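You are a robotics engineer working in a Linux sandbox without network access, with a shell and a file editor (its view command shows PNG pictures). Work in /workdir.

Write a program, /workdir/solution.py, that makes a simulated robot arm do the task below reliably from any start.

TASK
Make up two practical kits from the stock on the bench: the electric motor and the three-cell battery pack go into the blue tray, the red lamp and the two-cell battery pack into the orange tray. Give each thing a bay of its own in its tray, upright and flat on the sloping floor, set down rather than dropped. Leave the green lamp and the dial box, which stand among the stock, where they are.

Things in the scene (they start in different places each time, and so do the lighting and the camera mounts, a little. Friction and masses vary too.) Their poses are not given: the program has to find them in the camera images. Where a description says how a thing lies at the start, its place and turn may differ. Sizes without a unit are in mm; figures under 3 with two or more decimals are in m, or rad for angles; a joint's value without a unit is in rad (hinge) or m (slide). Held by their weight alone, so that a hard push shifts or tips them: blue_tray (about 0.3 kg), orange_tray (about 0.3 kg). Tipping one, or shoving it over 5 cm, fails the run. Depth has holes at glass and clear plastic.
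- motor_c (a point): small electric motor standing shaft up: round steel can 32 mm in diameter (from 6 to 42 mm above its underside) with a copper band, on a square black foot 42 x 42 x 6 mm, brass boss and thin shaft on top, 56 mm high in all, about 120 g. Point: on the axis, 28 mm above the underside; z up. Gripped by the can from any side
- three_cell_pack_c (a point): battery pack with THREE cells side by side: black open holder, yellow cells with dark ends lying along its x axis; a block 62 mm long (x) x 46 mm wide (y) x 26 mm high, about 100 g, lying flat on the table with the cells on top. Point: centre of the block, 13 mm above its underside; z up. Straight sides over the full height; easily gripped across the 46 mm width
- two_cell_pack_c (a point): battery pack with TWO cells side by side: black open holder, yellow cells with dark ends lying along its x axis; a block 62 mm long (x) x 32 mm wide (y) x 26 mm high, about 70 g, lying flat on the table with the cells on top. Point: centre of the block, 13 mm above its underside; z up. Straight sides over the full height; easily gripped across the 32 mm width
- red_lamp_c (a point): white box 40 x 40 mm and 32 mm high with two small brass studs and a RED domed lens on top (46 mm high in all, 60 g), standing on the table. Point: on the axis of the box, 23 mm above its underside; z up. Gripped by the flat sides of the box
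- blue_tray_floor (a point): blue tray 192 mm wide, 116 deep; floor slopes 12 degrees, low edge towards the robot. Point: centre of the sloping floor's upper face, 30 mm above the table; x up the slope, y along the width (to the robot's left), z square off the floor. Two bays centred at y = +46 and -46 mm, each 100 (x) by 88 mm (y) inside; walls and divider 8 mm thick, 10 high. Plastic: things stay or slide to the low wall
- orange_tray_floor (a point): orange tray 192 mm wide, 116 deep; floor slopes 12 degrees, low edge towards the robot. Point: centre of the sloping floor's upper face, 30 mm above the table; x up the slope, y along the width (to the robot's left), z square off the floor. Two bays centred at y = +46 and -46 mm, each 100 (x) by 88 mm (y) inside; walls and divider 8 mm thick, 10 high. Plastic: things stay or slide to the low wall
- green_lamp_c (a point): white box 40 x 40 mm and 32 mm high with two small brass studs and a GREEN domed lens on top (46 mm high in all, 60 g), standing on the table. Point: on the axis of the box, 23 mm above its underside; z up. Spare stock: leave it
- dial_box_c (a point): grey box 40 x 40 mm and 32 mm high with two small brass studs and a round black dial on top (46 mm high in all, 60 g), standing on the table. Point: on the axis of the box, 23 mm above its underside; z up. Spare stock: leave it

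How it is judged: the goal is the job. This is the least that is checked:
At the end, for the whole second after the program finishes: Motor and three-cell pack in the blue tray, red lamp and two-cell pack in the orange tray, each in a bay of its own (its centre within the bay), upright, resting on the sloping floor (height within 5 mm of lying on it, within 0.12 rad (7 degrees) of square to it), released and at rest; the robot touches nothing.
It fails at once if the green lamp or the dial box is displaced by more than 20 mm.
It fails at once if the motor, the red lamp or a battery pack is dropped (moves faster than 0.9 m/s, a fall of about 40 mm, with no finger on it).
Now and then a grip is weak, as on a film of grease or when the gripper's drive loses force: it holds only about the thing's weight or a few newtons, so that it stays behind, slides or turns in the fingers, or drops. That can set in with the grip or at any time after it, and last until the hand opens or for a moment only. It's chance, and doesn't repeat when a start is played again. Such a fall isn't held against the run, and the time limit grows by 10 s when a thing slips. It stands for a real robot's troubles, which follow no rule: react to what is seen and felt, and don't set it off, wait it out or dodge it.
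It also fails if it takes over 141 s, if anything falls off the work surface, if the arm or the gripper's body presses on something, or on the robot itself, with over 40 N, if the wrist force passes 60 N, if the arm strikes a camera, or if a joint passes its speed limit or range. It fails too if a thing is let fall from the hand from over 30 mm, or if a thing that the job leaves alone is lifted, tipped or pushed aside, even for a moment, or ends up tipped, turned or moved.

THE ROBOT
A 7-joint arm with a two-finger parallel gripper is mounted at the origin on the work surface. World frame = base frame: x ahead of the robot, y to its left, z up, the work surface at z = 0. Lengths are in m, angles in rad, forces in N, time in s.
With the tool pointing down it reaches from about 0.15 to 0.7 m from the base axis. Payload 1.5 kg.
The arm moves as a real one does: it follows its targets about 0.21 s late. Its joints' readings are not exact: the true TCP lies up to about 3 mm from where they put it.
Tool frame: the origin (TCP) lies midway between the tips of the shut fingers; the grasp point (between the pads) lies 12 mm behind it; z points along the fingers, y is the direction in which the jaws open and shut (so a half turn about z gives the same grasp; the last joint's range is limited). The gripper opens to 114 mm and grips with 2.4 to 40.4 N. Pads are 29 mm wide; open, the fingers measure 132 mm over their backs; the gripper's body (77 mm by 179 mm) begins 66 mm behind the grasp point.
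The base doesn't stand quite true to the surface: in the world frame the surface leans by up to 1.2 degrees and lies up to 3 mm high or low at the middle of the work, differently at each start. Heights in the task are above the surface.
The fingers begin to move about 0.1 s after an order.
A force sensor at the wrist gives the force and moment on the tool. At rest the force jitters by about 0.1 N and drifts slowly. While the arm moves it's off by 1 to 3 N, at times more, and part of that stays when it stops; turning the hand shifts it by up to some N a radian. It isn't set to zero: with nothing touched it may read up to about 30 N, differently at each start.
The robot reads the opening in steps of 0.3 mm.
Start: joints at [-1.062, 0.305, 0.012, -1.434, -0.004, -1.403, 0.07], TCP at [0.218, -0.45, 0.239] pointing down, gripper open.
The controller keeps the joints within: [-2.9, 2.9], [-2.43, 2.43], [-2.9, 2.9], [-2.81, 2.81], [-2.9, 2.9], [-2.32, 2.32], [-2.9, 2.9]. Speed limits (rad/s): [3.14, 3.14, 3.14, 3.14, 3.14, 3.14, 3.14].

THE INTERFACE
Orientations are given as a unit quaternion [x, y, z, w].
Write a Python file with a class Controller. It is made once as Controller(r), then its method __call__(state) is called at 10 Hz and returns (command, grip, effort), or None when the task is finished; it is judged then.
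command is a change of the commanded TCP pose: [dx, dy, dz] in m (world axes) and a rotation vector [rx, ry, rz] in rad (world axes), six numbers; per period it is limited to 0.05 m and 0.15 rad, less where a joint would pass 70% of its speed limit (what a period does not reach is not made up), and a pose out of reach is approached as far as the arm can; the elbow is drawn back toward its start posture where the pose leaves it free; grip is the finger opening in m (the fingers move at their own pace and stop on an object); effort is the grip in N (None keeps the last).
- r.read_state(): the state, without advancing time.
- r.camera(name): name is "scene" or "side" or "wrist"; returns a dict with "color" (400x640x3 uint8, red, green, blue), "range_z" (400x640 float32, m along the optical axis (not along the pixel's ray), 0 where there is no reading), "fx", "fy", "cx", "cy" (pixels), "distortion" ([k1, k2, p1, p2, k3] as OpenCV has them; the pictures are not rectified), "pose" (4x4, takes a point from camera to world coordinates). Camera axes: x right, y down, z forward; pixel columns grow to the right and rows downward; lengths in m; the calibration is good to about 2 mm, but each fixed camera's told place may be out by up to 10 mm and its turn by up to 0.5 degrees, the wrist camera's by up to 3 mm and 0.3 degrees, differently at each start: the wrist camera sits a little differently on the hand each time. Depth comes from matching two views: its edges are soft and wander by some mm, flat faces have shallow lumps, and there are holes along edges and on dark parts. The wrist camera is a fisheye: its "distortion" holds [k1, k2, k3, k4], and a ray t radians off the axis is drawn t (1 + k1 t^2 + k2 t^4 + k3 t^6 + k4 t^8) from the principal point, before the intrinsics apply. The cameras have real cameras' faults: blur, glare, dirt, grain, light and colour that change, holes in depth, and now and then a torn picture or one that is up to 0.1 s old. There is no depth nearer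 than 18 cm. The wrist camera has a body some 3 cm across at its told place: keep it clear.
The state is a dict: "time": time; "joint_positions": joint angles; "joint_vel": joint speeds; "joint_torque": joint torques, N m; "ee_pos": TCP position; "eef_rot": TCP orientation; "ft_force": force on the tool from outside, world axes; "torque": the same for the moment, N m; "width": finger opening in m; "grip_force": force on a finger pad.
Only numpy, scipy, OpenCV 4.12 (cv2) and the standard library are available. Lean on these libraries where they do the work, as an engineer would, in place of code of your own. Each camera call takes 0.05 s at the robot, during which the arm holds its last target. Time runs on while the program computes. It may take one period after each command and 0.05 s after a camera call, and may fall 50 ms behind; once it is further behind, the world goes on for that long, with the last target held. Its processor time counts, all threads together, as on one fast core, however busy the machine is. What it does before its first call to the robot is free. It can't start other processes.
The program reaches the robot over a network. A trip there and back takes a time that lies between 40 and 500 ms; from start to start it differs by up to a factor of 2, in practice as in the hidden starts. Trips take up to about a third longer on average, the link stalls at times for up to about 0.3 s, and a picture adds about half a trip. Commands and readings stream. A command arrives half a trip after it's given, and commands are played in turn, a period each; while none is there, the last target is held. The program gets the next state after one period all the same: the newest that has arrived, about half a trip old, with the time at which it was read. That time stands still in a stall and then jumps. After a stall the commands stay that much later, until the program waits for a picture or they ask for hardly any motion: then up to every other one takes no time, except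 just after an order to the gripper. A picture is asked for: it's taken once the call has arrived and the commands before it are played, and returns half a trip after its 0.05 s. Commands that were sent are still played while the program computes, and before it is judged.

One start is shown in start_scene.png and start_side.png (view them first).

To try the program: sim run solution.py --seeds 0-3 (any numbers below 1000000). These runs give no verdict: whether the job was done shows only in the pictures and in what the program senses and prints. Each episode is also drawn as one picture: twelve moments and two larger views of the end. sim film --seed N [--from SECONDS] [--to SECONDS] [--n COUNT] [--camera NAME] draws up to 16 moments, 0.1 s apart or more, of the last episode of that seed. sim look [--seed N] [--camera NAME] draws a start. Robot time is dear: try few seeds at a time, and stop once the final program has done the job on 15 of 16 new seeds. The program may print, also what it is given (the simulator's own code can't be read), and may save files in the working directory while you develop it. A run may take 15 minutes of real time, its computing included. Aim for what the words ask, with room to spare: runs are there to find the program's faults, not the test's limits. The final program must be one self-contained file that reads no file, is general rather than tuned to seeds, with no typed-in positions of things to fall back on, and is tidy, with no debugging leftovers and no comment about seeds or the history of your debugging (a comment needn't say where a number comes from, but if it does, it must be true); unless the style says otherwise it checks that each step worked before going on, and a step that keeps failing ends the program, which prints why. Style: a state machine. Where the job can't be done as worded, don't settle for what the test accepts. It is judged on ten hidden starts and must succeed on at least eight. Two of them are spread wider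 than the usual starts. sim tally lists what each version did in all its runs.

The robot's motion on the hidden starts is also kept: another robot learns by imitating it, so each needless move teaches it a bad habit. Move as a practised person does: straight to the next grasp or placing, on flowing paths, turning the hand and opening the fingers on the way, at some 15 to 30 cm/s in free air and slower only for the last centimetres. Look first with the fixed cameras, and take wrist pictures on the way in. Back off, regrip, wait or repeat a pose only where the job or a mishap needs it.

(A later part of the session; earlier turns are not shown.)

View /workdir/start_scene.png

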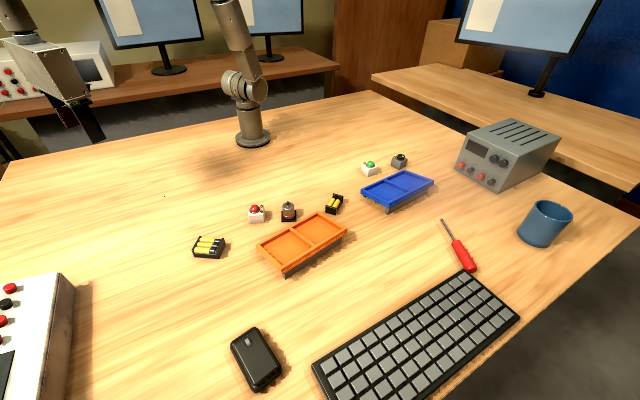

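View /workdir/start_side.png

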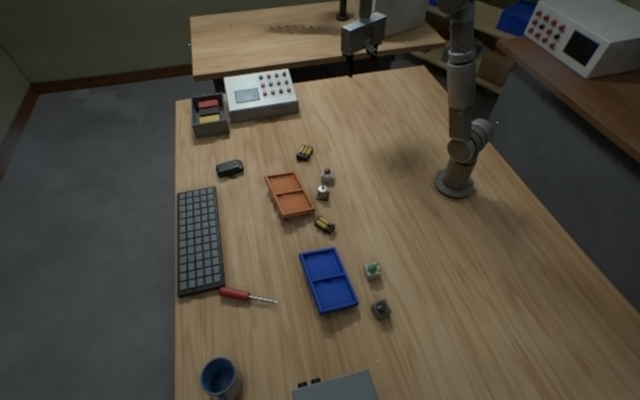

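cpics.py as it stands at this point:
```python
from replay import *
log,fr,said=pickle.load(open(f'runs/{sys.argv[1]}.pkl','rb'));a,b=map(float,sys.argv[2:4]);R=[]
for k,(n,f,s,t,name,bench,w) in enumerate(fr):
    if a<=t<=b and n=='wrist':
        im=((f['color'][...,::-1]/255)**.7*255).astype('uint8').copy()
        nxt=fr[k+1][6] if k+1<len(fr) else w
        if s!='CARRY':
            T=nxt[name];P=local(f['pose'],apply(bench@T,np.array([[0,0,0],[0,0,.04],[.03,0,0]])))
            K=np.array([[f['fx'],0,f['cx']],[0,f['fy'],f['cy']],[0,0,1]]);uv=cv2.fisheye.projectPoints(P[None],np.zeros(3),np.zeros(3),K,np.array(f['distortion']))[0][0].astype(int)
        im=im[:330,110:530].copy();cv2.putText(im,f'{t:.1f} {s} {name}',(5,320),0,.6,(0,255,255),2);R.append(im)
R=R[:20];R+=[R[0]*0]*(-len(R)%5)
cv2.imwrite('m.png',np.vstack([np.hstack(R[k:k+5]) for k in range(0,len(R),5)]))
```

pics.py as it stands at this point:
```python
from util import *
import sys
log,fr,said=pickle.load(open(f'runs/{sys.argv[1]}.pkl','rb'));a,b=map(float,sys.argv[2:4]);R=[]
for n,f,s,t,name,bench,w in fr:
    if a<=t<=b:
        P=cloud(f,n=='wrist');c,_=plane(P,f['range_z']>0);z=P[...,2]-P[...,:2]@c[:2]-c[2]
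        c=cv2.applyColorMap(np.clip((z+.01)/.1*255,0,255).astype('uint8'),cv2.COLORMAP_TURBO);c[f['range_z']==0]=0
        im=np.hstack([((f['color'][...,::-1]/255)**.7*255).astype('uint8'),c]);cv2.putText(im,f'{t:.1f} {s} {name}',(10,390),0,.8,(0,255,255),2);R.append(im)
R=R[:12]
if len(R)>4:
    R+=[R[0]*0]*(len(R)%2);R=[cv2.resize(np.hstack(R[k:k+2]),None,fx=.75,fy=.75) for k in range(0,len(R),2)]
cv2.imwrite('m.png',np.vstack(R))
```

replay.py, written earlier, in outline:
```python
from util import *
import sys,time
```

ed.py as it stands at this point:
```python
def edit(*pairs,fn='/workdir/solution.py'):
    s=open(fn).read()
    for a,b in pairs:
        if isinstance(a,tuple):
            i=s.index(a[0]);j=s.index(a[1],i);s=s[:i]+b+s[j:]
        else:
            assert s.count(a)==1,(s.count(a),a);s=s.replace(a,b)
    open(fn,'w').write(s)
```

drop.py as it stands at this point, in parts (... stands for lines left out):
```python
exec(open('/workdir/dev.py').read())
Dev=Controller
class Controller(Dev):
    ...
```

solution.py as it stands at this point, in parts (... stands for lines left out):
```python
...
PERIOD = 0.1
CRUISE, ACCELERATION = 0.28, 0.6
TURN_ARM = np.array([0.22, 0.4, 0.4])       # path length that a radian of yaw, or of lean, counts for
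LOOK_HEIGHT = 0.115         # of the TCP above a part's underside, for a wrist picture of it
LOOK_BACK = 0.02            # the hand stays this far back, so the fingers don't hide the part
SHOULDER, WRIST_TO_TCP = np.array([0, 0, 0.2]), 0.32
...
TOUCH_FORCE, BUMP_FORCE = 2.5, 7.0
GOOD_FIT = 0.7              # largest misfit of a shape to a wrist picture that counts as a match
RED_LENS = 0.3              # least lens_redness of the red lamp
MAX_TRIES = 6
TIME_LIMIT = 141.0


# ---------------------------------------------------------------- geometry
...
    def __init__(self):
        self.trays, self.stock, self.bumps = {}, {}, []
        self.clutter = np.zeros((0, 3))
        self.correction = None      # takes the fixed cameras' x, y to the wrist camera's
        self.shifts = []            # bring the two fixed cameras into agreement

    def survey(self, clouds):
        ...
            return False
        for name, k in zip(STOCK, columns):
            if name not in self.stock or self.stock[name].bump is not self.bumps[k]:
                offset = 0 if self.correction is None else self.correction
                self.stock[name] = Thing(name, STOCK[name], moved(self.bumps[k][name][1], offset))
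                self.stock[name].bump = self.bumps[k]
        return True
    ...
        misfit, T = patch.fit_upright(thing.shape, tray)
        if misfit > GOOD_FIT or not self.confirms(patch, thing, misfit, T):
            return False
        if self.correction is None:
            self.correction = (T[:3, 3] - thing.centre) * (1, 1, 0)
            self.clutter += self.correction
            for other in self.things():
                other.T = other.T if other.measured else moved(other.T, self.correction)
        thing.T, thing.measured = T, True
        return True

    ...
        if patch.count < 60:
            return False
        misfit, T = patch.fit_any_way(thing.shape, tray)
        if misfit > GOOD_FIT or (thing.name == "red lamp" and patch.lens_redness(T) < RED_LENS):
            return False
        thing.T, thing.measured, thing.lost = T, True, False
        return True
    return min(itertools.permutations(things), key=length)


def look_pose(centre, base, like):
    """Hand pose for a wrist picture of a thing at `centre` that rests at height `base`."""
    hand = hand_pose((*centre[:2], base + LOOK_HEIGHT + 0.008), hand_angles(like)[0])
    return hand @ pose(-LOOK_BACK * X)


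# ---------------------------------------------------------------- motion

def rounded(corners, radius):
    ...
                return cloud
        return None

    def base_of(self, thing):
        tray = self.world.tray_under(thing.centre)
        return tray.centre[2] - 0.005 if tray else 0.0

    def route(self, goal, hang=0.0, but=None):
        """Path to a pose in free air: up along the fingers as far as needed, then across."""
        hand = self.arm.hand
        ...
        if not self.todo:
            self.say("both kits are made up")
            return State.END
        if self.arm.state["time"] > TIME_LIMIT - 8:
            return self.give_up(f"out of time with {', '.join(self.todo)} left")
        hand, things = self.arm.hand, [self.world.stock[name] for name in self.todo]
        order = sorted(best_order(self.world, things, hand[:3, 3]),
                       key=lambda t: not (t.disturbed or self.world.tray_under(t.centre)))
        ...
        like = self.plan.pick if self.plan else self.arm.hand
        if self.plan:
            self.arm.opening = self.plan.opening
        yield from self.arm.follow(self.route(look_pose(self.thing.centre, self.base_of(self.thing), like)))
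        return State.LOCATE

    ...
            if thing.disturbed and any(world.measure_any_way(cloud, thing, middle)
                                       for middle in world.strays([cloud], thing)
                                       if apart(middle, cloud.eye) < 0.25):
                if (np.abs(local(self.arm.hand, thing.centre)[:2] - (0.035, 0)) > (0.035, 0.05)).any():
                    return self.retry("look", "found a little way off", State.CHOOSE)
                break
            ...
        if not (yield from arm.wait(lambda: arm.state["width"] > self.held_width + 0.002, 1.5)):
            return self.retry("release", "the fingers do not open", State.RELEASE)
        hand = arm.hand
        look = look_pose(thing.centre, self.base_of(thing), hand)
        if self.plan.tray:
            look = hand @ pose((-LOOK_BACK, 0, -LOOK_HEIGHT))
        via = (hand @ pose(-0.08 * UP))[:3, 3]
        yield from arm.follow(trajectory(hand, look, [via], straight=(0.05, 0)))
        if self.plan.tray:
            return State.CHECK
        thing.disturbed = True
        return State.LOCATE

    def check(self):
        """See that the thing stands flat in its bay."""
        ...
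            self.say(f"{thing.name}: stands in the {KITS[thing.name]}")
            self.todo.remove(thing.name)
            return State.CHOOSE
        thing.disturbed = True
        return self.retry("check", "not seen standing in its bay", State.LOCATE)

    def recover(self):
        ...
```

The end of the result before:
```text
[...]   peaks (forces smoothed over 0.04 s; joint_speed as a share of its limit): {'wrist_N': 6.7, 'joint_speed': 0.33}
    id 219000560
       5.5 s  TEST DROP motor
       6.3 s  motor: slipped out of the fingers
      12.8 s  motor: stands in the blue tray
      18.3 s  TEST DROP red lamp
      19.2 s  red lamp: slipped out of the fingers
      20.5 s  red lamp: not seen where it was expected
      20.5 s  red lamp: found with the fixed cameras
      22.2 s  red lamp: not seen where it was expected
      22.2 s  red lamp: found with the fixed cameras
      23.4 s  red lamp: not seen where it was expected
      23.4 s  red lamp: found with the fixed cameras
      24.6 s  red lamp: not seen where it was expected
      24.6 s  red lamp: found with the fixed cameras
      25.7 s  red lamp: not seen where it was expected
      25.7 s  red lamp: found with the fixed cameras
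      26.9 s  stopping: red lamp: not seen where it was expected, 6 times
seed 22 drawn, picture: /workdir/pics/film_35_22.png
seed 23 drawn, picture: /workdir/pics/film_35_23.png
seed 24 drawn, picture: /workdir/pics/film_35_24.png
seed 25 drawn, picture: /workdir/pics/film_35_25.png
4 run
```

```bash
cd /workdir; python3 cpics.py 219001084 44 90; cp m.png m2.png; python3 pics.py 219000560 19.5 22.3; python3 - <<'E'
from replay import *
log,fr,said=pickle.load(open('runs/219000560.pkl','rb'))
for n,f,s,t,name,bench,w in fr:
  if t>19.3 and n=='wrist':
    W=world(w);c=Cloud(n,f);th=W.stock[name]
    for tr in W.trays.values():
        if apart(tr.centre,th.centre)<.16: W.measure_tray(c,tr)
    for mid in W.strays([c],th)[:1]:
      p,tr=W.patch(c,th,mid,.05);m,T=p.fit_any_way(th.shape,tr);print(t,mid,p.count,m,tr,T[2,:3],p.lens_redness(T))
E
```

View /workdir/m.png

View /workdir/m2.png

```text
20.0 [ 0.7568 -0.2399  0.0267] 299 1.8612169443321487 None [ 0.0225 -0.0441 -0.9988] 0.0
20.4667 [0.6178 0.0863 0.0354] 106 0.10242386095074649 None [-0.0092 -0.0045 -0.9999] 0.0
21.7583 [0.6036 0.0848 0.0399] 310 0.1576516320667392 None [-0.0105  0.9999 -0.005 ] 0.0
22.2333 [0.6043 0.0838 0.0399] 324 0.13531469809473975 None [-0.0111 -0.9998 -0.0135] 0.0
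22.9917 [0.6045 0.084  0.0399] 305 0.1488472052089901 None [-1.      0.0091 -0.0007] 0.0
23.425 [0.6037 0.0839 0.0399] 302 0.1471144714663419 None [-0.9999  0.0118  0.0111] 0.0
24.1833 [0.6032 0.0835 0.04  ] 307 0.16179385264628954 None [ 1.     -0.0017 -0.0047] 0.0
24.6167 [0.6042 0.083  0.0399] 311 0.1456085038656882 None [ 0.0068  1.     -0.0007] 0.0
25.3667 [0.6041 0.0842 0.0399] 306 0.15221277699956082 None [-1.      0.0086  0.0024] 0.0
25.725 [0.6041 0.0831 0.04  ] 313 0.13476476993003875 None [ 1.     -0.0005 -0.0073] 0.0
26.5417 [0.6042 0.0837 0.04  ] 313 0.14033922705496157 None [-0.9999  0.0112 -0.0035] 0.0
26.9 [0.6036 0.0837 0.0399] 316 0.15480114702547526 None [ 0.0036  1.     -0.0026] 0.0
```

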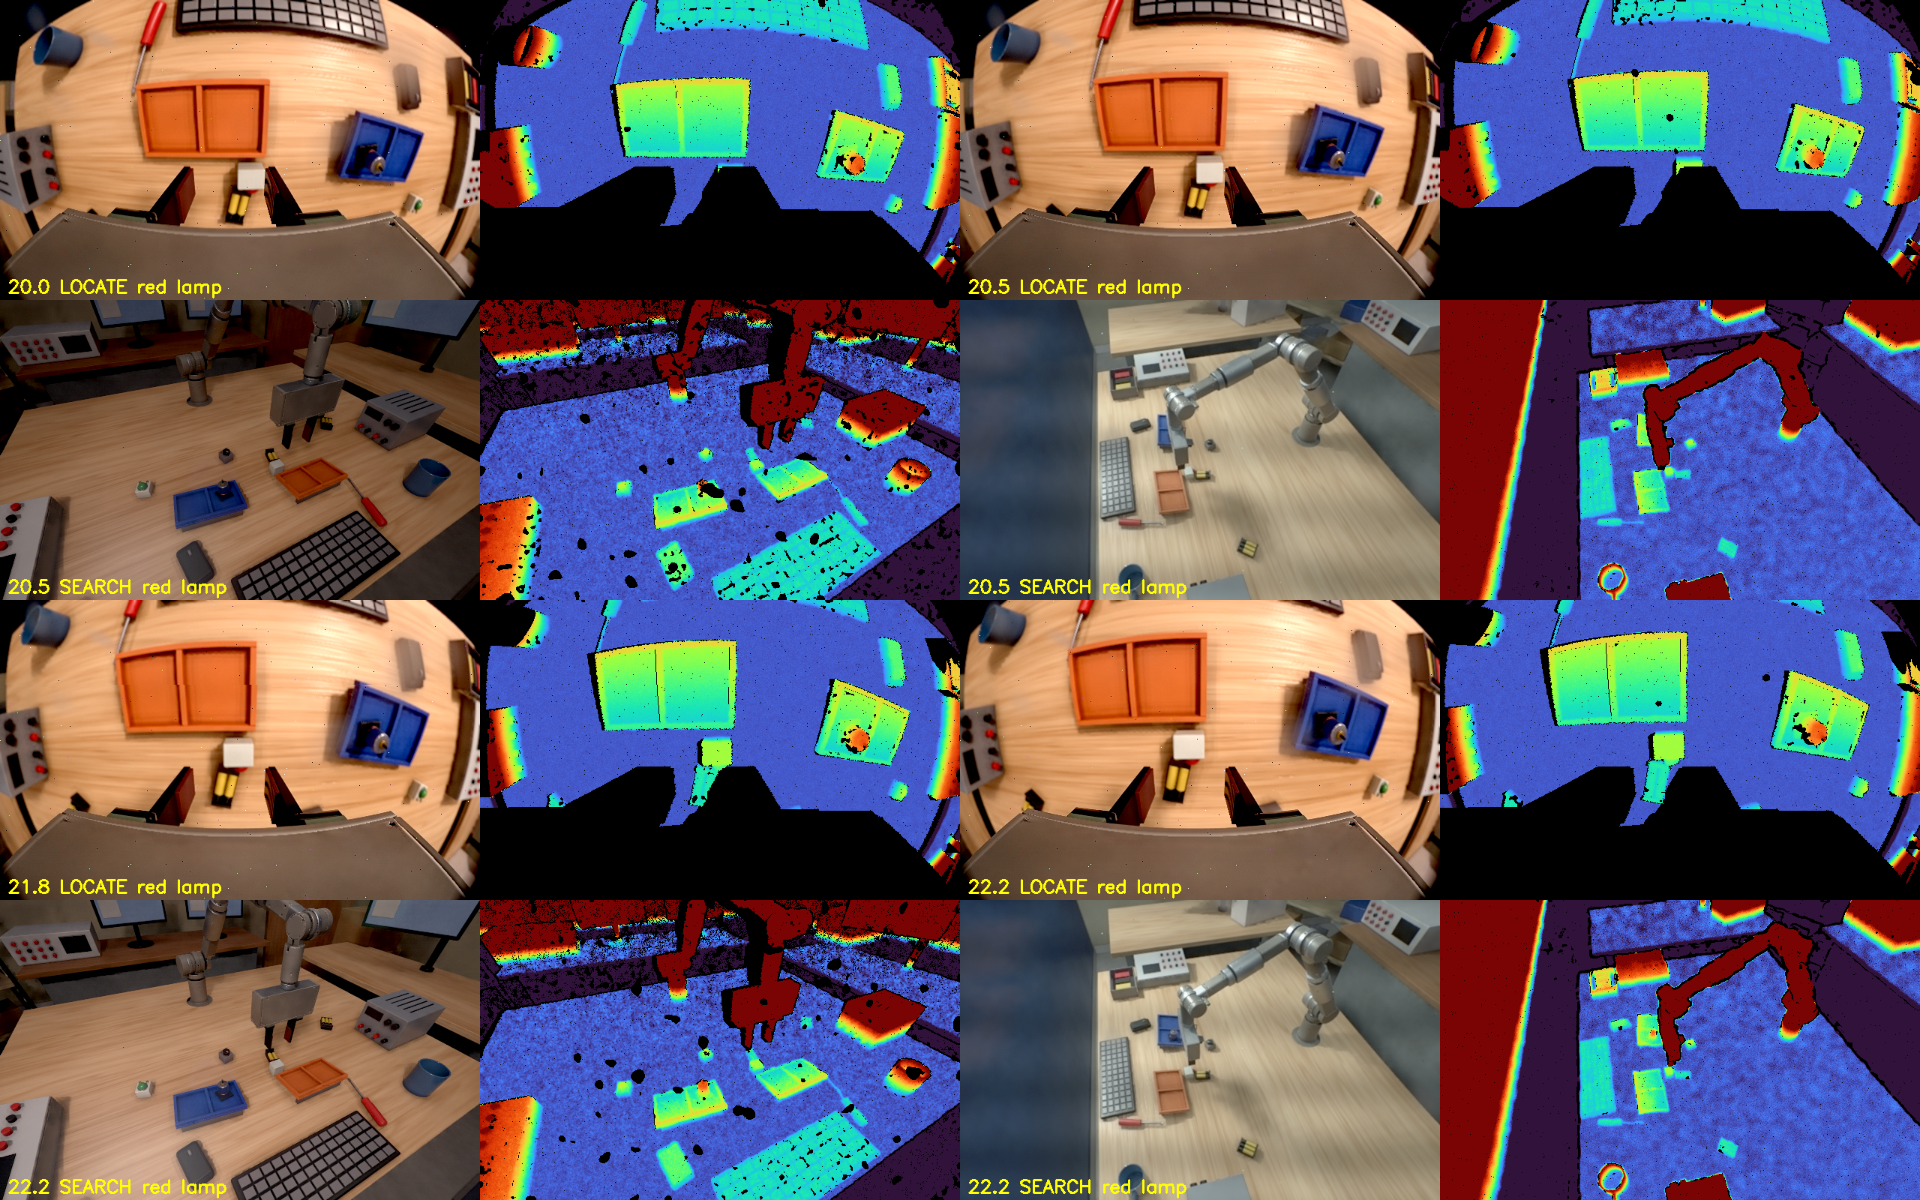

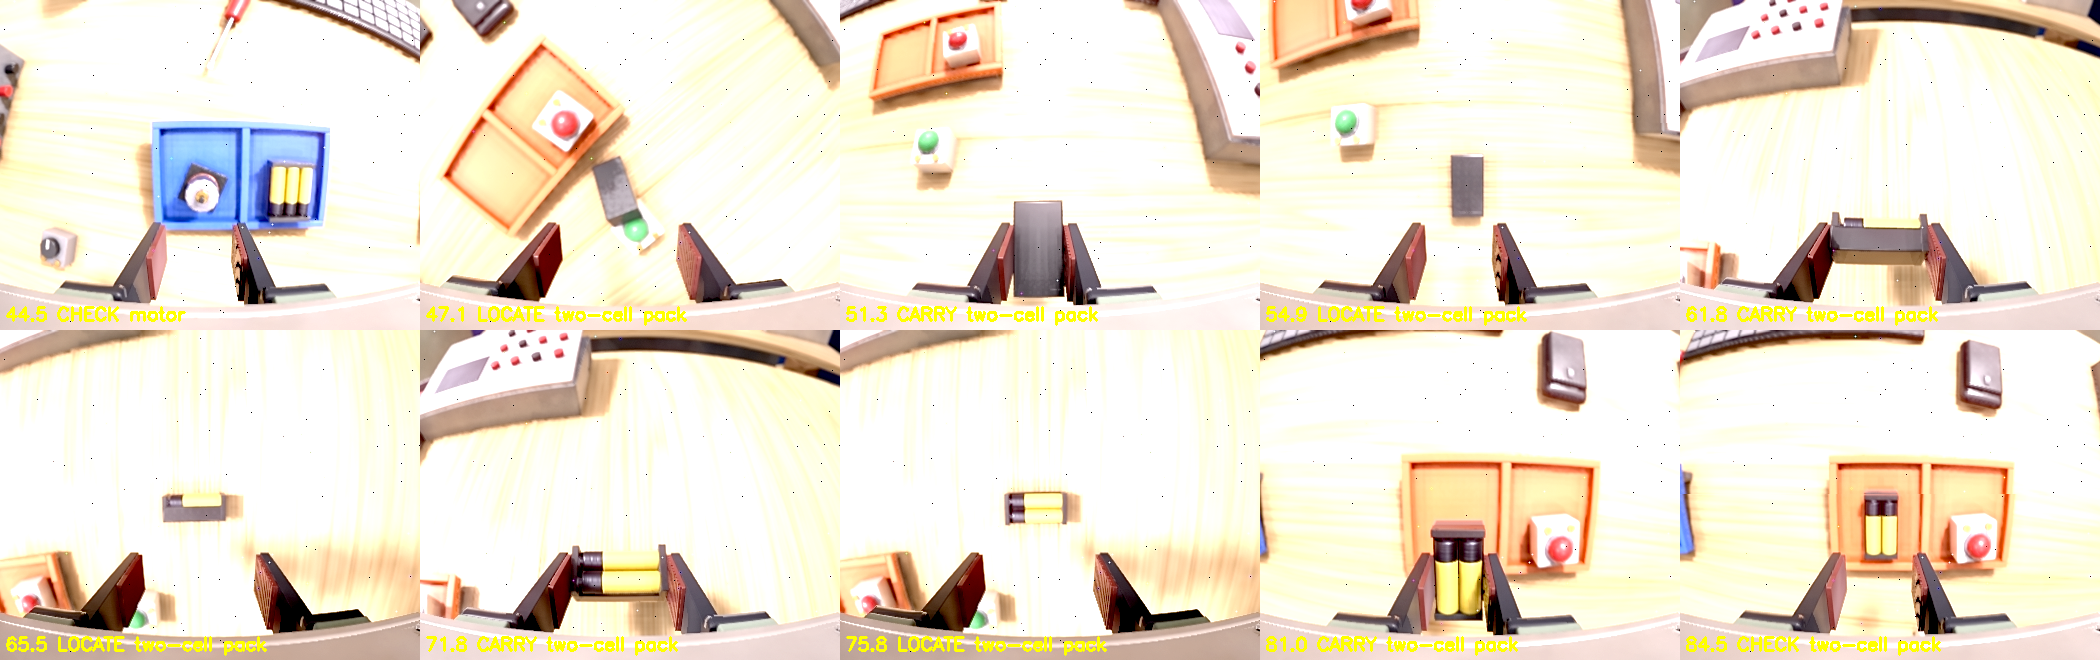

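```bash
cd /workdir; python3 - <<'E'
from ed import edit
edit(
('''        if misfit > GOOD_FIT or (thing.name == "red lamp" and patch.lens_redness(T) < RED_LENS):
''','''        lens_shows = thing.shape is KNOB_BOX and T[2, 2] > 0.7
        if misfit > GOOD_FIT or (lens_shows and patch.lens_redness(T) < RED_LENS):
'''),
(("        if self.correction is None:\n            self.correction = (T","        thing.T, thing.measured = T, True"),'''        if not thing.measured:      # the fixed cameras are off by about as much for its neighbours
            error = (T[:3, 3] - thing.centre) * (1, 1, 0)
            self.correction += error
            self.clutter += error
            for other in self.things():
                other.T = other.T if other.measured else moved(other.T, error)
'''),
("self.correction = None      # takes the fixed cameras' x, y to the wrist camera's\n        self.shifts = []            # bring","self.correction = np.zeros(3)       # takes the fixed cameras' x, y to the wrist camera's\n        self.shifts = []                    # bring"),
("                offset = 0 if self.correction is None else self.correction\n",""),
("[name][1], offset))","[name][1], self.correction))"),
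("MAX_TRIES = 6\nTIME_LIMIT = 141.0\n","MAX_TRIES = 8\n"),
('''        if self.arm.state["time"] > TIME_LIMIT - 8:
            return self.give_up(f"out of time with {', '.join(self.todo)} left")
''',''),
("        thing.disturbed = True\n        return State.LOCATE\n","        thing.disturbed = True\n        return self.retry(\"move\", \"set down on the bench for a new grasp\", State.LOCATE)\n"),
(("def look_pose(","# ---------------------------------------------------------------- motion"),'''def look_pose(world, thing, like):
    """Hand pose for a wrist picture of the thing, turned as the hand pose `like` is."""
    tray = world.tray_under(thing.centre)
    hand = hand_pose((*thing.centre[:2], 0.033 if tray else 0.008), hand_angles(like)[0])
    wider = 0.03 if thing.lost else 0.0
    return hand @ pose((-LOOK_BACK - wider, 0, -LOOK_HEIGHT - wider))


'''),
('''    def base_of(self, thing):
        tray = self.world.tray_under(thing.centre)
        return tray.centre[2] - 0.005 if tray else 0.0

''',''),
("look_pose(self.thing.centre, self.base_of(self.thing), like)","look_pose(self.world, self.thing, like)"),
('''        look = look_pose(thing.centre, self.base_of(thing), hand)
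        if self.plan.tray:
            look = hand @ pose((-LOOK_BACK, 0, -LOOK_HEIGHT))
''','''        look = hand @ pose((-LOOK_BACK, 0, -LOOK_HEIGHT)) if self.plan.tray else look_pose(self.world, thing, hand)
'''),
("# of the TCP above a part's underside, for a wrist picture of it","# of the hand above its grasp, for a wrist picture of the part"),
("- (0.035, 0)) > (0.035, 0.05))","- (0.05, 0)) > (0.04, 0.05))"),
)
E
sed -n '/^class World/,$p' solution.py; awk 'length>120' solution.py; wc -l solution.py
```

```bash
cd /workdir; cat > swap.py <<'E'
exec(open('/workdir/dev.py').read())
_j=judge_bump
def judge_bump(p):
    d=_j(p)
    for a,b in(('red lamp','dial box'),('three-cell pack','two-cell pack')):
        if a in d:
            m=(d[a][0]+d[b][0])/2;k=np.sign(d[a][0]-d[b][0])*.04
            if a=='red lamp' and min(d[a][0],d[b][0])>d['green lamp'][0]: continue
            if 'motor' in d and d['motor'][0]<min(d[a][0],d[b][0])-.1: continue
            lo=min(d[a][0],d[b][0]);d[a]=(lo-k,d[a][1]);d[b]=(lo+k,d[b][1])
    return d
E
sim run swap.py --seeds 26 | grep -v -e printed;  sim run drop.py --seeds 25,27,28 | grep -v -e printed
```

```text
class World:
    """Where the trays, the stock and all other things on the bench are."""

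    def __init__(self):
        self.trays, self.stock, self.bumps = {}, {}, []
        self.clutter = np.zeros((0, 3))
        self.correction = np.zeros(3)       # takes the fixed cameras' x, y to the wrist camera's
        self.shifts = []                    # bring the two fixed cameras into agreement

    def survey(self, clouds):
        """Find everything in the fixed cameras' clouds. True if all of it was found."""
        eyes = [cloud.eye[:2].copy() for cloud in clouds]
        self.trays = find_trays(clouds)
        if not self.trays:
            return False
        self.shifts = [cloud.eye[:2] - eye for cloud, eye in zip(clouds, eyes)]
        trays = self.trays.values()
        patches = [Patch(clouds, place, 0.045, trays) for place in find_bumps(clouds, trays)]
        self.bumps = [judge_bump(patch) for patch in patches if patch.count >= 20]
        if not self.name_bumps():
            return False
        p = stack(cloud.points for cloud in clouds)
        p = p[(p[:, 2] > 0.012) & (p[:, 2] < 0.18) & (np.hypot(p[:, 0], p[:, 1]) > 0.16)]
        _, first, count = np.unique(np.round(p / 0.01).astype(int) @ (1, 1000, 1000000),
                                    return_index=True, return_counts=True)
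        p = p[first[count >= 4]]
        self.clutter = p[cKDTree(stack(t.skin() for t in self.things())).query(p, distance_upper_bound=0.03)[0] > 1]
        return True

    def name_bumps(self):
        """Give each name to a bump, at the least cost over all."""
        costs = np.array([[bump.get(name, (9,))[0] for bump in self.bumps] for name in STOCK])
        for row, thing in enumerate(self.stock.values()):
            if thing.measured:
                costs[row] = [0 if bump is thing.bump else 99 for bump in self.bumps]
        rows, columns = linear_sum_assignment(costs)
        if len(rows) < len(STOCK) or costs[rows, columns].max() > 1.6:
            return False
        for name, k in zip(STOCK, columns):
            if name not in self.stock or self.stock[name].bump is not self.bumps[k]:
                self.stock[name] = Thing(name, STOCK[name], moved(self.bumps[k][name][1], self.correction))
                self.stock[name].bump = self.bumps[k]
        return True

    def doubt(self, thing):
        """The wrist camera saw something else where this thing was thought to be."""
        cost, T = thing.bump[thing.name]
        thing.bump[thing.name] = (cost + 0.4, T)
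        return self.name_bumps()

    def things(self, but=None):
        return [t for t in (*self.trays.values(), *self.stock.values()) if t is not but]

    def obstacles(self, but=None):
        return stack([self.clutter] + [t.skin() for t in self.things(but)])

    def tray_under(self, point):
        return next((tray for tray in self.trays.values() if tray.holds(point)), None)

    def free_bays(self, thing):
        tray = self.trays[KITS[thing.name]]
        inside = [local(tray.T, t.centre)[1] for t in self.stock.values()
                  if t is not thing and tray.holds(t.centre)]
        return [bay for bay in BAYS if all(abs(y - bay) > 0.05 for y in inside)]

    def in_place(self, thing):
        return self.trays[KITS[thing.name]].bay_of(thing) in self.free_bays(thing)

    def patch(self, cloud, thing, centre, radius=0.055):
        tray = self.tray_under(centre)
        floor = apply(tray.T, local(tray.T, centre) * (1, 1, 0))[2] if tray else 0.0
        return Patch([cloud], centre, radius, self.things(but=thing), floor), tray

    def measure_tray(self, cloud, tray, but=None):
        misfit, T = fit_tray(cloud, tray.T, [t for t in self.things(tray) if t is not but])
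        if misfit < GOOD_FIT:
            tray.T, tray.measured = T, True
        return misfit < GOOD_FIT

    def measure(self, cloud, thing):
        """Update a thing that is expected upright near its last pose. True if it was seen so."""
        patch, tray = self.patch(cloud, thing, thing.centre)
        if patch.count < 60:
            return False
        misfit, T = patch.fit_upright(thing.shape, tray)
        if misfit > GOOD_FIT or not self.confirms(patch, thing, misfit, T):
            return False
        if not thing.measured:      # the fixed cameras are off by about as much for its neighbours
            error = (T[:3, 3] - thing.centre) * (1, 1, 0)
            self.correction += error
            self.clutter += error
            for other in self.things():
                other.T = other.T if other.measured else moved(other.T, error)
        thing.T, thing.measured = T, True
        return True

    @staticmethod
    def confirms(patch, thing, misfit, T):
        """Tell the thing from the ones that look much like it."""
        if thing.name == "red lamp":
            return thing.measured or patch.lens_redness(T) > RED_LENS
        if thing.shape in PACKS and not thing.measured:
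            return misfit < patch.refine(PACK2 if thing.shape is PACK3 else PACK3, T, SLIDE)[0] + 0.05
        return True

    def strays(self, clouds, thing):
        """Middles of the part-sized clusters of points that nothing known explains, nearest first."""
        p = stack(cloud.points for cloud in clouds)
        radius = np.hypot(p[:, 0], p[:, 1])
        p = p[(p[:, 2] > 0.012) & (p[:, 2] < 0.095) & (radius > 0.18) & (radius < 0.82)]
        for other in self.things(but=thing):
            near = apart(p, other.centre) < other.shape.size.max()
            near[near] = other.shape.distance(other.T, p[near])[0] < 3.5 * clouds[0].noise
            p = p[~(near | other.covers(p))]
        if len(self.clutter):
            p = p[cKDTree(self.clutter[:, :2]).query(p[:, :2], distance_upper_bound=0.02)[0] > 1]
        found = []
        while len(p) >= 40 and len(found) < 3:
            seeds = thin(p, 300)
            counts = cKDTree(p).query_ball_point(seeds, 0.02, return_length=True)
            if counts.max() < 30:
                break
            cluster = apart(p, seeds[counts.argmax()]) < 0.05
            found.append(np.median(p[cluster], axis=0))
            p = p[~cluster]
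        return sorted(found, key=lambda middle: apart(middle, thing.centre))

    def measure_any_way(self, cloud, thing, middle):
        """Update a thing that may lie any way up near `middle`. True if its shape fits there."""
        patch, tray = self.patch(cloud, thing, middle, 0.05)
        if patch.count < 60:
            return False
        misfit, T = patch.fit_any_way(thing.shape, tray)
        lens_shows = thing.shape is KNOB_BOX and T[2, 2] > 0.7
        if misfit > GOOD_FIT or (lens_shows and patch.lens_redness(T) < RED_LENS):
            return False
        thing.T, thing.measured, thing.lost = T, True, False
        return True


# ---------------------------------------------------------------- planning

# hand: its pose in the thing's frame
# face: the thing's axis that is to point up when it is set down on the bench; None if it goes to its tray
Grasp = namedtuple("Grasp", "hand width face penalty")
# pick, place: poses of the hand; tray: where the thing goes, or None for a spot on the bench
Plan = namedtuple("Plan", "cost grasp pick opening place tray")
LAST_RESORT = 3.0           # penalty of a grasp that only moves a thing to where there is more room


def make_grasp(point, approach, jaws, width, face=None, penalty=0.0):
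    hand = np.eye(4)
    hand[:3] = np.c_[np.cross(jaws, approach), jaws, approach, point + 0.012 * approach]
    return Grasp(hand, width, face, penalty)


def extent(shape, axis):
    """Size of what the fingers hold, along one of the shape's axes."""
    if shape is MOTOR:
        return 0.036 if axis[2] else 0.032
    return np.abs(axis) @ (shape.size if shape in PACKS else (0.04, 0.04, 0.032))


def upper_axis(thing):
    """The thing's own axis that points most nearly up."""
    up = thing.T[2, :3]
    if thing.shape is MOTOR:
        return UP * np.sign(up[2]) if abs(up[2]) > 0.7 else up * (1, 1, 0) / np.hypot(*up[:2])
    k = np.abs(up).argmax()
    return np.eye(3)[k] * np.sign(up[k])


def upright_grasps(shape):
    """From above. A pack's long way, and shallow grasps, are for when there is no other room."""
    tips = 0.014 if shape is MOTOR else 0.008
    for yaw in np.arange(0, 2 * np.pi - 0.01, np.pi / (12 if shape is MOTOR else 2)):
        jaws = np.array([np.cos(yaw), np.sin(yaw), 0])
        width = extent(shape, jaws)
        for rise, penalty in ((0, 0), (0.007, 0.5)):
            point = (tips + rise + 0.012 - shape.size[2] / 2) * UP
            yield make_grasp(point, -UP, jaws, width, penalty=penalty + 0.4 * (width > 0.06))


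def righting_grasps(shape, top):
    """Slanted grasps with which the hand can give a tipped thing a quarter turn."""
    for face, sign in itertools.product((Y, -Y) if top[2] else (UP,), (1, -1)):
        jaws = sign * np.cross(top, face)
        point = body_centre(shape) + sum(max(0.023 - extent(shape, a) / 2, 0) * a for a in (top, face))
        yield make_grasp(point, -(top + face) / np.sqrt(2), jaws, extent(shape, jaws), face)


def clearing_grasps(shape, top):
    """Any grasp, also slanted or by one end, that will move a thing as it lies."""
    side = X if top[2] else np.cross(top, UP)
    for jaws in (side, -side, np.cross(top, side), -np.cross(top, side)):
        if jaws[2] and shape not in PACKS:
            continue
        along = np.cross(jaws, top)
        end = extent(shape, along) / 2 + 0.002
        holds = [(shift * along, extent(shape, jaws)) for shift in (0, -end / 2, end / 2, -end, end)]
        if shape is MOTOR and not top[2]:           # towards that end the fingers close on the foot
            holds = [hold for hold in holds if hold[0][2] >= 0] + [(z * UP, 0.042) for z in (-0.021, -0.027, -0.033)]
        for (shift, width), slant in itertools.product(holds, (0, -0.5, 0.5)):
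            rise = max(0.021 + 0.008 * abs(slant) - extent(shape, top) / 2, 0)
            yield make_grasp(body_centre(shape) + shift + rise * top, np.sin(slant) * along - np.cos(slant) * top,
                             jaws, width, top, LAST_RESORT + 30 * np.linalg.norm(shift) + 0.5 * abs(slant))


def hand_room(hand, opening, obstacles):
    """Distance from the hand's fingers, body and camera to the nearest obstacle."""
    q = local(hand, obstacles[apart(obstacles, hand[:3, 3] - 0.04 * hand[:3, 2]) < 0.14])
    if len(q) == 0:
        return 1.0
    camera = box(q, (0.072, 0, -0.165), (0.04, 0.05, 0.04))
    q[:, 1] = np.abs(q[:, 1])
    return min(camera.min(), box(q, (0, opening / 2 + 0.005, -0.05), (0.029, 0.010, 0.1)).min(),
               box(q, (0, 0, -0.14), (0.077, 0.179, 0.124)).min())


def tips_height(hand, opening):
    return hand[2, 3] - 0.0145 * abs(hand[2, 0]) - (opening / 2 + 0.009) * abs(hand[2, 1])


def strain(hand):
    """Cost of an arm posture; infinite out of reach or near the end of the last joint's range."""
    wrist = hand[:3, 3] - WRIST_TO_TCP * hand[:3, 2]
    twist = abs(hand_angles(hand)[0] - np.arctan2(wrist[1], wrist[0]))
    if not (0.24 < np.linalg.norm(wrist - SHOULDER) < 0.80 and twist < 2.2):
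        return np.inf
    outward = hand[:2, 2] @ wrist[:2] / np.hypot(*wrist[:2])       # straightens the wrist
    return 0.1 * max(twist - 1.2, 0) + max(outward - 0.3, 0)


def effort(A, B):
    """Cost of a move between two hand poses."""
    return apart(A[:3, 3], B[:3, 3]) + 0.12 * np.linalg.norm(hand_angles(A) - hand_angles(B))


def crowding(room):
    return np.inf if room < 0.0005 else 60 * max(0.012 - room, 0)


def bay_places(world, thing, grasp):
    """(penalty, hand pose) for each way of standing the thing in a free bay, near its low wall."""
    tray, size = world.trays[KITS[thing.name]], thing.shape.size
    fingers = np.array([0.0145, grasp.width / 2 + 0.012])
    for bay, k in itertools.product(world.free_bays(thing), range(4)):
        turn = pose(rotvec=k * np.pi / 2 * UP)
        if thing.shape is MOTOR:                    # its foot may be turned any way
            turn = turn @ pose(rotvec=swing(grasp.hand[:3, 0], X) * UP)
            span = np.array([0.027, 0.027])
        else:
            span = np.abs(turn[:2, :2]) @ size[:2] / 2
        span = np.maximum(span, np.abs((turn @ grasp.hand)[:2, :2]) @ fingers)
        room = np.min((0.050, 0.044) - span)
        if room > 0.005:
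            centre = (min(span[0] - 0.041, 0), bay, size[2] / 2)
            yield 20 * max(0.012 - room, 0), tray.T @ pose(centre) @ turn @ grasp.hand


def bench_places(world, thing, grasp):
    """(penalty, hand pose) for setting the thing down on clear bench with grasp.face up."""
    spots = np.array(list(itertools.product(np.arange(0.30, 0.58, 0.03), np.arange(-0.36, 0.37, 0.04))))
    room = cKDTree(world.obstacles(but=thing)[:, :2]).query(spots)[0]
    shape, face = thing.shape, grasp.face
    height = 0.020 if shape is MOTOR and not face[2] else np.abs(face) @ shape.size / 2
    next_grasps = list(righting_grasps(shape, face)) if face[2] < 0.5 else []
    for k in np.argsort(apart(spots, thing.centre) + 10 * np.maximum(0.11 - room, 0))[:3]:
        for yaw in np.arange(0, 2 * np.pi, np.pi / 6):
            T = pose((*spots[k], height), yaw * UP) @ pose(rotvec=swing(face, UP))
            yield min((strain(T @ g.hand) for g in next_grasps), default=0.0), T @ grasp.hand


def plan_place(world, thing, grasp, pick, then=None):
    """(cost, hand pose, tray) of the best place for a thing held with `grasp`; None if there is none."""
    to_tray = grasp.face is None
    places = (bay_places if to_tray else bench_places)(world, thing, grasp)
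    options = [(penalty + strain(place) + effort(pick, place) + (0 if then is None else apart(place[:3, 3], then)),
                place) for penalty, place in places]
    obstacles = world.obstacles(but=thing)
    for cost, place in sorted(options, key=lambda option: option[0]):
        if cost < np.inf and hand_room(place, grasp.width + (0.002 if to_tray else 0.03), obstacles) > 0.002:
            return cost, place, world.trays[KITS[thing.name]] if to_tray else None
    return None


def plan_job(world, thing, hand, then=None):
    """The best way to pick the thing and put it down, starting with the hand at `hand`."""
    obstacles = world.obstacles(but=thing)
    obstacles = obstacles[apart(obstacles, thing.centre) < 0.2]
    top = upper_axis(thing)
    direct = upright_grasps(thing.shape) if top[2] > 0 else righting_grasps(thing.shape, top)
    return (best_plan(world, thing, direct, hand, then, obstacles)
            or best_plan(world, thing, clearing_grasps(thing.shape, top), hand, then, obstacles))


def best_plan(world, thing, grasps, hand, then, obstacles):
    picks = [(grasp, thing.T @ grasp.hand) for grasp in grasps]
    picks = [(grasp.penalty + strain(pick) + effort(hand, pick), grasp, pick) for grasp, pick in picks]
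    best, least_carry = None, 0.0
    for cost, grasp, pick in sorted(picks, key=lambda option: option[0]):
< truncated lines 302-488 >
...for state in State if state is not State.END}
        self.state, self.step = State.SURVEY, self.survey()
        self.todo, self.tries = list(KITS), Counter()
        self.thing = self.plan = None
        self.then = None            # where the hand goes after this thing
        self.held_width = None
        self.sag = 0.0              # how far the held thing may have slid down in the fingers
        self.planes = []            # the work surface in each wrist picture that was trusted

    def __call__(self, readings):
        self.arm.update(readings)
        while self.state is not State.END:
            try:
                return next(self.step), self.arm.opening, GRIP_FORCE
            except StopIteration as finished:
                self.state = finished.value
                if self.state is not State.END:
                    self.step = self.handlers[self.state]()
        return None

    # ---- helpers

    def say(self, text):
        print(f"{self.arm.state['time']:6.1f} s  {text}")

    def give_up(self, why):
        self.say(f"stopping: {why}")
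        return State.END

    def retry(self, step, why, state):
        """Go to `state` for another try, unless this step keeps failing."""
        name = self.thing.name if self.thing else "bench"
        self.tries[name, step] += 1
        if self.tries[name, step] >= MAX_TRIES:
            return self.give_up(f"{name}: {why}, {MAX_TRIES} times")
        self.say(f"{name}: {why}")
        return state

    def fixed_clouds(self):
        return [Cloud(camera, self.robot.camera(camera)) for camera in ("scene", "side")]

    def wrist_cloud(self, still=False):
        """A wrist picture, which also updates the bench frame; None if there is no usable one.

        A picture taken in motion may be older than its pose. It then shows the surface at the
        wrong height, and is taken again at rest.
        """
        for at_rest in (still or self.arm.strayed or not self.planes, True, True):
            if at_rest:
                yield from self.arm.settle()
            try:
                cloud = Cloud("wrist", self.robot.camera("wrist"))
            except BadPicture:
                continue
            here = np.r_[self.arm.target[:2, 3], 1]
            if at_rest or abs(cloud.plane @ here - apply(self.arm.bench, here * (1, 1, 0))[2]) < 0.003:
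                self.planes.append(cloud.plane)
                slope = np.mean(self.planes, axis=0)[:2]
                self.arm.bench = bench_frame((*slope, cloud.plane @ here - slope @ here[:2]))
                return cloud
        return None

    def route(self, goal, hang=0.0, but=None):
        """Path to a pose in free air: up along the fingers as far as needed, then across."""
        hand = self.arm.hand
        a, b = hand[:3, 3], goal[:3, 3]
        top = safe_height(a, b, self.world.obstacles(but), hang)
        if a[2] >= top - 0.01 and b[2] >= top - 0.01:
            return trajectory(hand, goal)
        top = max(top, b[2] if a[2] < top - 0.01 else a[2], 0.09)
        over_start = a - hand[:3, 2] * max(top - a[2], 0) / -hand[2, 2]
        over_goal = b - goal[:3, 2] * max(top - b[2], 0) / -goal[2, 2]
        return trajectory(hand, goal, [over_start, over_goal], straight=(0.6 * max(top - a[2], 0), 0))

    def grip_changed(self):
        return abs(self.arm.state["width"] - self.held_width) > 0.003

    def grip_weak(self):
        return self.arm.state["grip_force"] < GRIP_FORCE / 2

    def over_pick(self):
        return apart(self.arm.actual[:3, 3], self.plan.pick[:3, 3]) < 0.005

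    # ---- states

    def survey(self):
        """Find the trays and the stock with the fixed cameras."""
        try:
            if self.world.survey(self.fixed_clouds()):
                return State.CHOOSE
        except BadPicture:
            pass
        yield np.zeros(6)
        self.world = World()
        return self.retry("survey", "the fixed cameras do not show both trays and all the stock", State.SURVEY)

    def choose(self):
        """Take the next thing: the nearest in the long run that the fingers have room for."""
        yield from ()
        if not self.todo:
            self.say("both kits are made up")
            return State.END
        hand, things = self.arm.hand, [self.world.stock[name] for name in self.todo]
        order = sorted(best_order(self.world, things, hand[:3, 3]),
                       key=lambda t: not (t.disturbed or self.world.tray_under(t.centre)))
        options = []
        for thing in order:
            then = next((t.centre for t in order if t is not thing), None)
            plan = None if thing.lost else plan_job(self.world, thing, hand, then)
            easy = thing.lost or self.world.in_place(thing) or (plan and plan.grasp.penalty < LAST_RESORT)
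            options.append((0 if easy else plan.cost if plan else np.inf, thing, plan, then))
            if easy:
                break
        _, self.thing, self.plan, self.then = min(options, key=lambda option: option[0])
        return State.APPROACH

    def approach(self):
        """Move to where the wrist camera sees the thing, turning and opening the hand on the way."""
        like = self.plan.pick if self.plan else self.arm.hand
        if self.plan:
            self.arm.opening = self.plan.opening
        yield from self.arm.follow(self.route(look_pose(self.world, self.thing, like)))
        return State.LOCATE

    def locate(self):
        """Measure the thing with the wrist camera, make sure it is the right one, and plan the grasp."""
        thing, world = self.thing, self.world
        for still in (False, True):
            cloud = yield from self.wrist_cloud(still)
            if cloud is None:
                return self.retry("look", "no usable wrist picture", State.LOCATE)
            for tray in world.trays.values():
                if apart(tray.centre, thing.centre) < 0.16:
                    world.measure_tray(cloud, tray)
            if not thing.disturbed and world.measure(cloud, thing):
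                break
            if thing.disturbed and any(world.measure_any_way(cloud, thing, middle)
                                       for middle in world.strays([cloud], thing)
                                       if apart(middle, cloud.eye) < 0.25):
                if (np.abs(local(self.arm.hand, thing.centre)[:2] - (0.05, 0)) > (0.04, 0.05)).any():
                    return self.retry("look", "found a little way off", State.CHOOSE)
                break
            thing.disturbed |= thing.measured
        else:
            if thing.disturbed:
                return self.retry("look", "not seen where it was expected", State.SEARCH)
            if not world.doubt(thing):
                return self.give_up(f"nothing on the bench looks like the {thing.name}")
            return self.retry("look", "the wrist camera does not confirm it", State.CHOOSE)
        if world.in_place(thing):
            self.say(f"{thing.name}: stands in the {KITS[thing.name]}")
            self.todo.remove(thing.name)
            return State.CHOOSE
        self.plan = plan_job(world, thing, self.arm.hand, self.then)
        if self.plan is None:
            return self.retry("plan", "no room to grasp it or to set it down", State.CHOOSE)
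        return State.GRASP

    def search(self):
        """Look for a lost thing with the fixed cameras."""
        yield from self.arm.settle()
        try:
            clouds = self.fixed_clouds()
        except BadPicture:
            return self.retry("search", "no usable pictures", State.SEARCH)
        for cloud, shift in zip(clouds, self.world.shifts):
            cloud.shift(shift + self.world.correction[:2])
        strays = self.world.strays(clouds, self.thing)
        if strays:
            self.thing.T = pose(strays[self.tries[self.thing.name, "search"] % len(strays)])
        else:                       # the hand may hide it: look from the other side of the spot
            yield from self.arm.follow(self.route(self.arm.hand @ pose((-0.06, 0, -0.03))))
        self.thing.lost, self.plan = True, None
        if strays:
            return self.retry("search", "found with the fixed cameras", State.APPROACH)
        return self.retry("search", "not found with the fixed cameras", State.LOCATE)

    def grasp(self):
        """Bring the open fingers down around the thing."""
        arm, plan = self.arm, self.plan
        arm.opening = plan.opening
        above = plan.pick @ pose(-0.075 * UP)
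        if np.linalg.norm(hand_angles(plan.pick) - hand_angles(arm.hand)) > 0.5:    # no room to turn lower down
            yield from arm.follow(self.route(plan.pick @ pose(-0.1 * UP)))
            if arm.strayed:
                yield from arm.settle()
        path = trajectory(arm.hand, plan.pick, [above[:3, 3]], straight=(0, 0.06), landing=(0.008, 0.06))
        force = arm.state["ft_force"]
        if not (yield from arm.follow(path, lambda: arm.push(force) > BUMP_FORCE)):
            yield from arm.back_off(0.01)
            return self.retry("grasp", "the fingers met something on the way down", State.RECOVER)
        return State.CLOSE

    def close(self):
        """Close the fingers, and check the width and the force of the grip."""
        arm, width = self.arm, self.plan.grasp.width
        arm.opening = 0.0
        yield from arm.wait(lambda: arm.state["width"] < width + 0.005 or not self.grip_weak(), 1.5)
        yield from arm.fingers_stop(lambda: not self.grip_weak())
        self.held_width, self.sag = arm.state["width"], 0.0
        right_width = abs(self.held_width - width) < 0.005
        if right_width and not self.grip_weak():
            return State.CARRY
        arm.opening = self.plan.opening
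        yield from arm.wait(lambda: arm.state["width"] > self.held_width + 0.004, 1.0)
        if right_width:
            yield from arm.fingers_stop(lambda: False)
            return self.retry("grasp", "the grip is weak", State.CLOSE)
        return self.retry("grasp", f"the fingers closed to {self.held_width * 1000:.0f} mm", State.RECOVER)

    def carry(self):
        """Lift the thing and take it to just above its place, then measure the tray from there."""
        arm, plan, thing = self.arm, self.plan, self.thing

        def trouble():
            return self.grip_changed() or (self.grip_weak() and self.over_pick())

        hang = self.sag + (0.015 if plan.tray else 0.04)
        above = plan.place @ pose(-(0.07 + self.sag) * UP)
        if not (yield from arm.follow(self.route(above, hang, thing), trouble)):
            return State.SLIP
        cloud = yield from self.wrist_cloud()
        if cloud and plan.tray:
            before = plan.tray.T
            self.world.measure_tray(cloud, plan.tray, but=thing)
            self.plan = plan._replace(place=plan.tray.T @ np.linalg.inv(before) @ plan.place)
        return State.SET_DOWN

    def set_down(self):
        """Lower the thing until it is felt to touch."""
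        arm, place = self.arm, self.plan.place
        down = -self.plan.tray.T[:3, 2] if self.plan.tray else -UP
        force = arm.state["ft_force"]

        def support():
            return (force - arm.state["ft_force"]) @ down

        lead = min(0.04 + self.sag, 0.8 * (place[:3, 3] - arm.hand[:3, 3]) @ down)
        path = trajectory(arm.hand, place, [place[:3, 3] - lead * down],
                          straight=(0, 0.03), landing=(0.008 + self.sag, 0.03))
        if (yield from arm.follow(path, lambda: support() > BUMP_FORCE or self.grip_changed())):
            yield from arm.wait(lambda: support() > TOUCH_FORCE, 0.3)
            creep = [moved(place, depth * down) for depth in np.arange(0.001, 0.0045, 0.0008)]
            yield from arm.follow(creep, lambda: support() > TOUCH_FORCE)
            yield from arm.wait(lambda: support() > TOUCH_FORCE or self.grip_changed(), 0.4)
        if self.grip_changed():
            yield from arm.back_off(0.015)
            return State.SLIP
        if support() > TOUCH_FORCE:
            yield from arm.back_off(0.0005)
        self.thing.T = place @ np.linalg.inv(self.plan.grasp.hand)
        return State.RELEASE

    def slip(self):
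        """The grip has changed. If the thing is still held, put it back or take it on with care."""
        arm, plan, put_back = self.arm, self.plan, self.over_pick()
        self.thing.T = arm.actual @ np.linalg.inv(plan.grasp.hand)

        def empty():
            return arm.state["width"] < EMPTY

        yield from arm.wait(lambda: empty() or arm.at_rest(), 1.0)
        yield from arm.fingers_stop(empty)
        if empty():
            return self.retry("carry", "slipped out of the fingers", State.RECOVER)
        self.held_width, self.sag = arm.state["width"], 0.035
        if put_back:
            self.plan = plan._replace(place=plan.pick, tray=None)
        return self.retry("carry", "slipping in the fingers", State.SET_DOWN if put_back else State.CARRY)

    def release(self):
        """Open the fingers a little and draw the hand back to where it can see the thing."""
        arm, thing = self.arm, self.thing
        arm.opening = self.held_width + 0.012
        if not (yield from arm.wait(lambda: arm.state["width"] > self.held_width + 0.002, 1.5)):
            return self.retry("release", "the fingers do not open", State.RELEASE)
        hand = arm.hand
        look = hand @ pose((-LOOK_BACK, 0, -LOOK_HEIGHT)) if self.plan.tray else look_pose(self.world, thing, hand)
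        via = (hand @ pose(-0.08 * UP))[:3, 3]
        yield from arm.follow(trajectory(hand, look, [via], straight=(0.05, 0)))
        if self.plan.tray:
            return State.CHECK
        thing.disturbed = True
        return self.retry("move", "set down on the bench for a new grasp", State.LOCATE)

    def check(self):
        """See that the thing stands flat in its bay."""
        thing = self.thing
        cloud = yield from self.wrist_cloud()
        if cloud:
            self.world.measure_tray(cloud, self.plan.tray)
        if cloud and self.world.measure(cloud, thing) and self.world.in_place(thing):
            self.say(f"{thing.name}: stands in the {KITS[thing.name]}")
            self.todo.remove(thing.name)
            return State.CHOOSE
        thing.disturbed = True
        return self.retry("check", "not seen standing in its bay", State.LOCATE)

    def recover(self):
        """After a failed grasp or a slip, go to look where the thing has got to."""
        yield from ()
        thing = self.thing
        self.arm.opening = self.plan.opening
        for name in KITS:
            other = self.world.stock[name]
            if apart(other.centre, thing.centre) < 0.12:        # it may have been knocked
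                other.disturbed = True
                if name not in self.todo:
                    self.todo.append(name)
        thing.T, thing.lost, self.plan = pose((*thing.centre[:2], 0.02)), True, None
        return State.APPROACH
1266 solution.py
```

```text
seed 26: ran (36.26 s, 0.17 s of it while the program computed)
  peaks (forces smoothed over 0.04 s; joint_speed as a share of its limit): {'wrist_N': 7.68, 'joint_speed': 0.31}
    id 219438004
       3.1 s  two-cell pack: the wrist camera does not confirm it
      10.0 s  three-cell pack: stands in the blue tray
      17.1 s  motor: stands in the blue tray
      19.8 s  red lamp: the wrist camera does not confirm it
      26.9 s  two-cell pack: stands in the orange tray
      34.7 s  red lamp: stands in the orange tray
      34.7 s  both kits are made up
seed 26 drawn, picture: /workdir/pics/film_36_26.png
1 run
seed 25: ran (79.68 s, 0.77 s of it while the program computed)
  peaks (forces smoothed over 0.04 s; joint_speed as a share of its limit): {'wrist_N': 7.31, 'joint_speed': 0.6}
    id 219587678
       5.3 s  TEST DROP motor
       6.1 s  motor: slipped out of the fingers
      14.0 s  motor: set down on the bench for a new grasp
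      25.0 s  motor: set down on the bench for a new grasp
      25.0 s  motor: found a little way off
      32.0 s  motor: stands in the blue tray
      37.7 s  TEST DROP red lamp
      38.8 s  red lamp: slipped out of the fingers
      40.2 s  red lamp: not seen where it was expected
      40.2 s  red lamp: found with the fixed cameras
      52.8 s  red lamp: set down on the bench for a new grasp
      52.8 s  red lamp: found a little way off
      60.0 s  red lamp: stands in the orange tray
      67.7 s  two-cell pack: stands in the orange tray
      78.2 s  three-cell pack: stands in the blue tray
      78.2 s  both kits are made up
seed 27: ran (48.92 s, 0.35 s of it while the program computed)
  peaks (forces smoothed over 0.04 s; joint_speed as a share of its limit): {'wrist_N': 10.97, 'joint_speed': 0.36}
    id 219587772
       6.3 s  TEST DROP three-cell pack
       7.3 s  three-cell pack: slipped out of the fingers
      15.4 s  three-cell pack: stands in the blue tray
      20.8 s  TEST DROP motor
      21.7 s  motor: slipped out of the fingers
      22.8 s  motor: found a little way off
      30.0 s  motor: stands in the blue tray
      38.0 s  red lamp: stands in the orange tray
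      47.3 s  two-cell pack: stands in the orange tray
      47.3 s  both kits are made up
seed 28: ran (55.58 s, 0.52 s of it while the program computed)
  peaks (forces smoothed over 0.04 s; joint_speed as a share of its limit): {'wrist_N': 6.3, 'joint_speed': 0.42}
    id 219587515
       5.4 s  TEST DROP red lamp
       6.3 s  red lamp: slipped out of the fingers
      13.3 s  red lamp: stands in the orange tray
      17.5 s  TEST DROP motor
      18.3 s  motor: slipped out of the fingers
      30.6 s  motor: set down on the bench for a new grasp
      36.6 s  motor: stands in the blue tray
      45.5 s  two-cell pack: stands in the orange tray
      54.1 s  three-cell pack: stands in the blue tray
      54.1 s  both kits are made up
seed 25 drawn, picture: /workdir/pics/film_39_25.png
seed 27 drawn, picture: /workdir/pics/film_39_27.png
seed 28 drawn, picture: /workdir/pics/film_39_28.png
3 run
```

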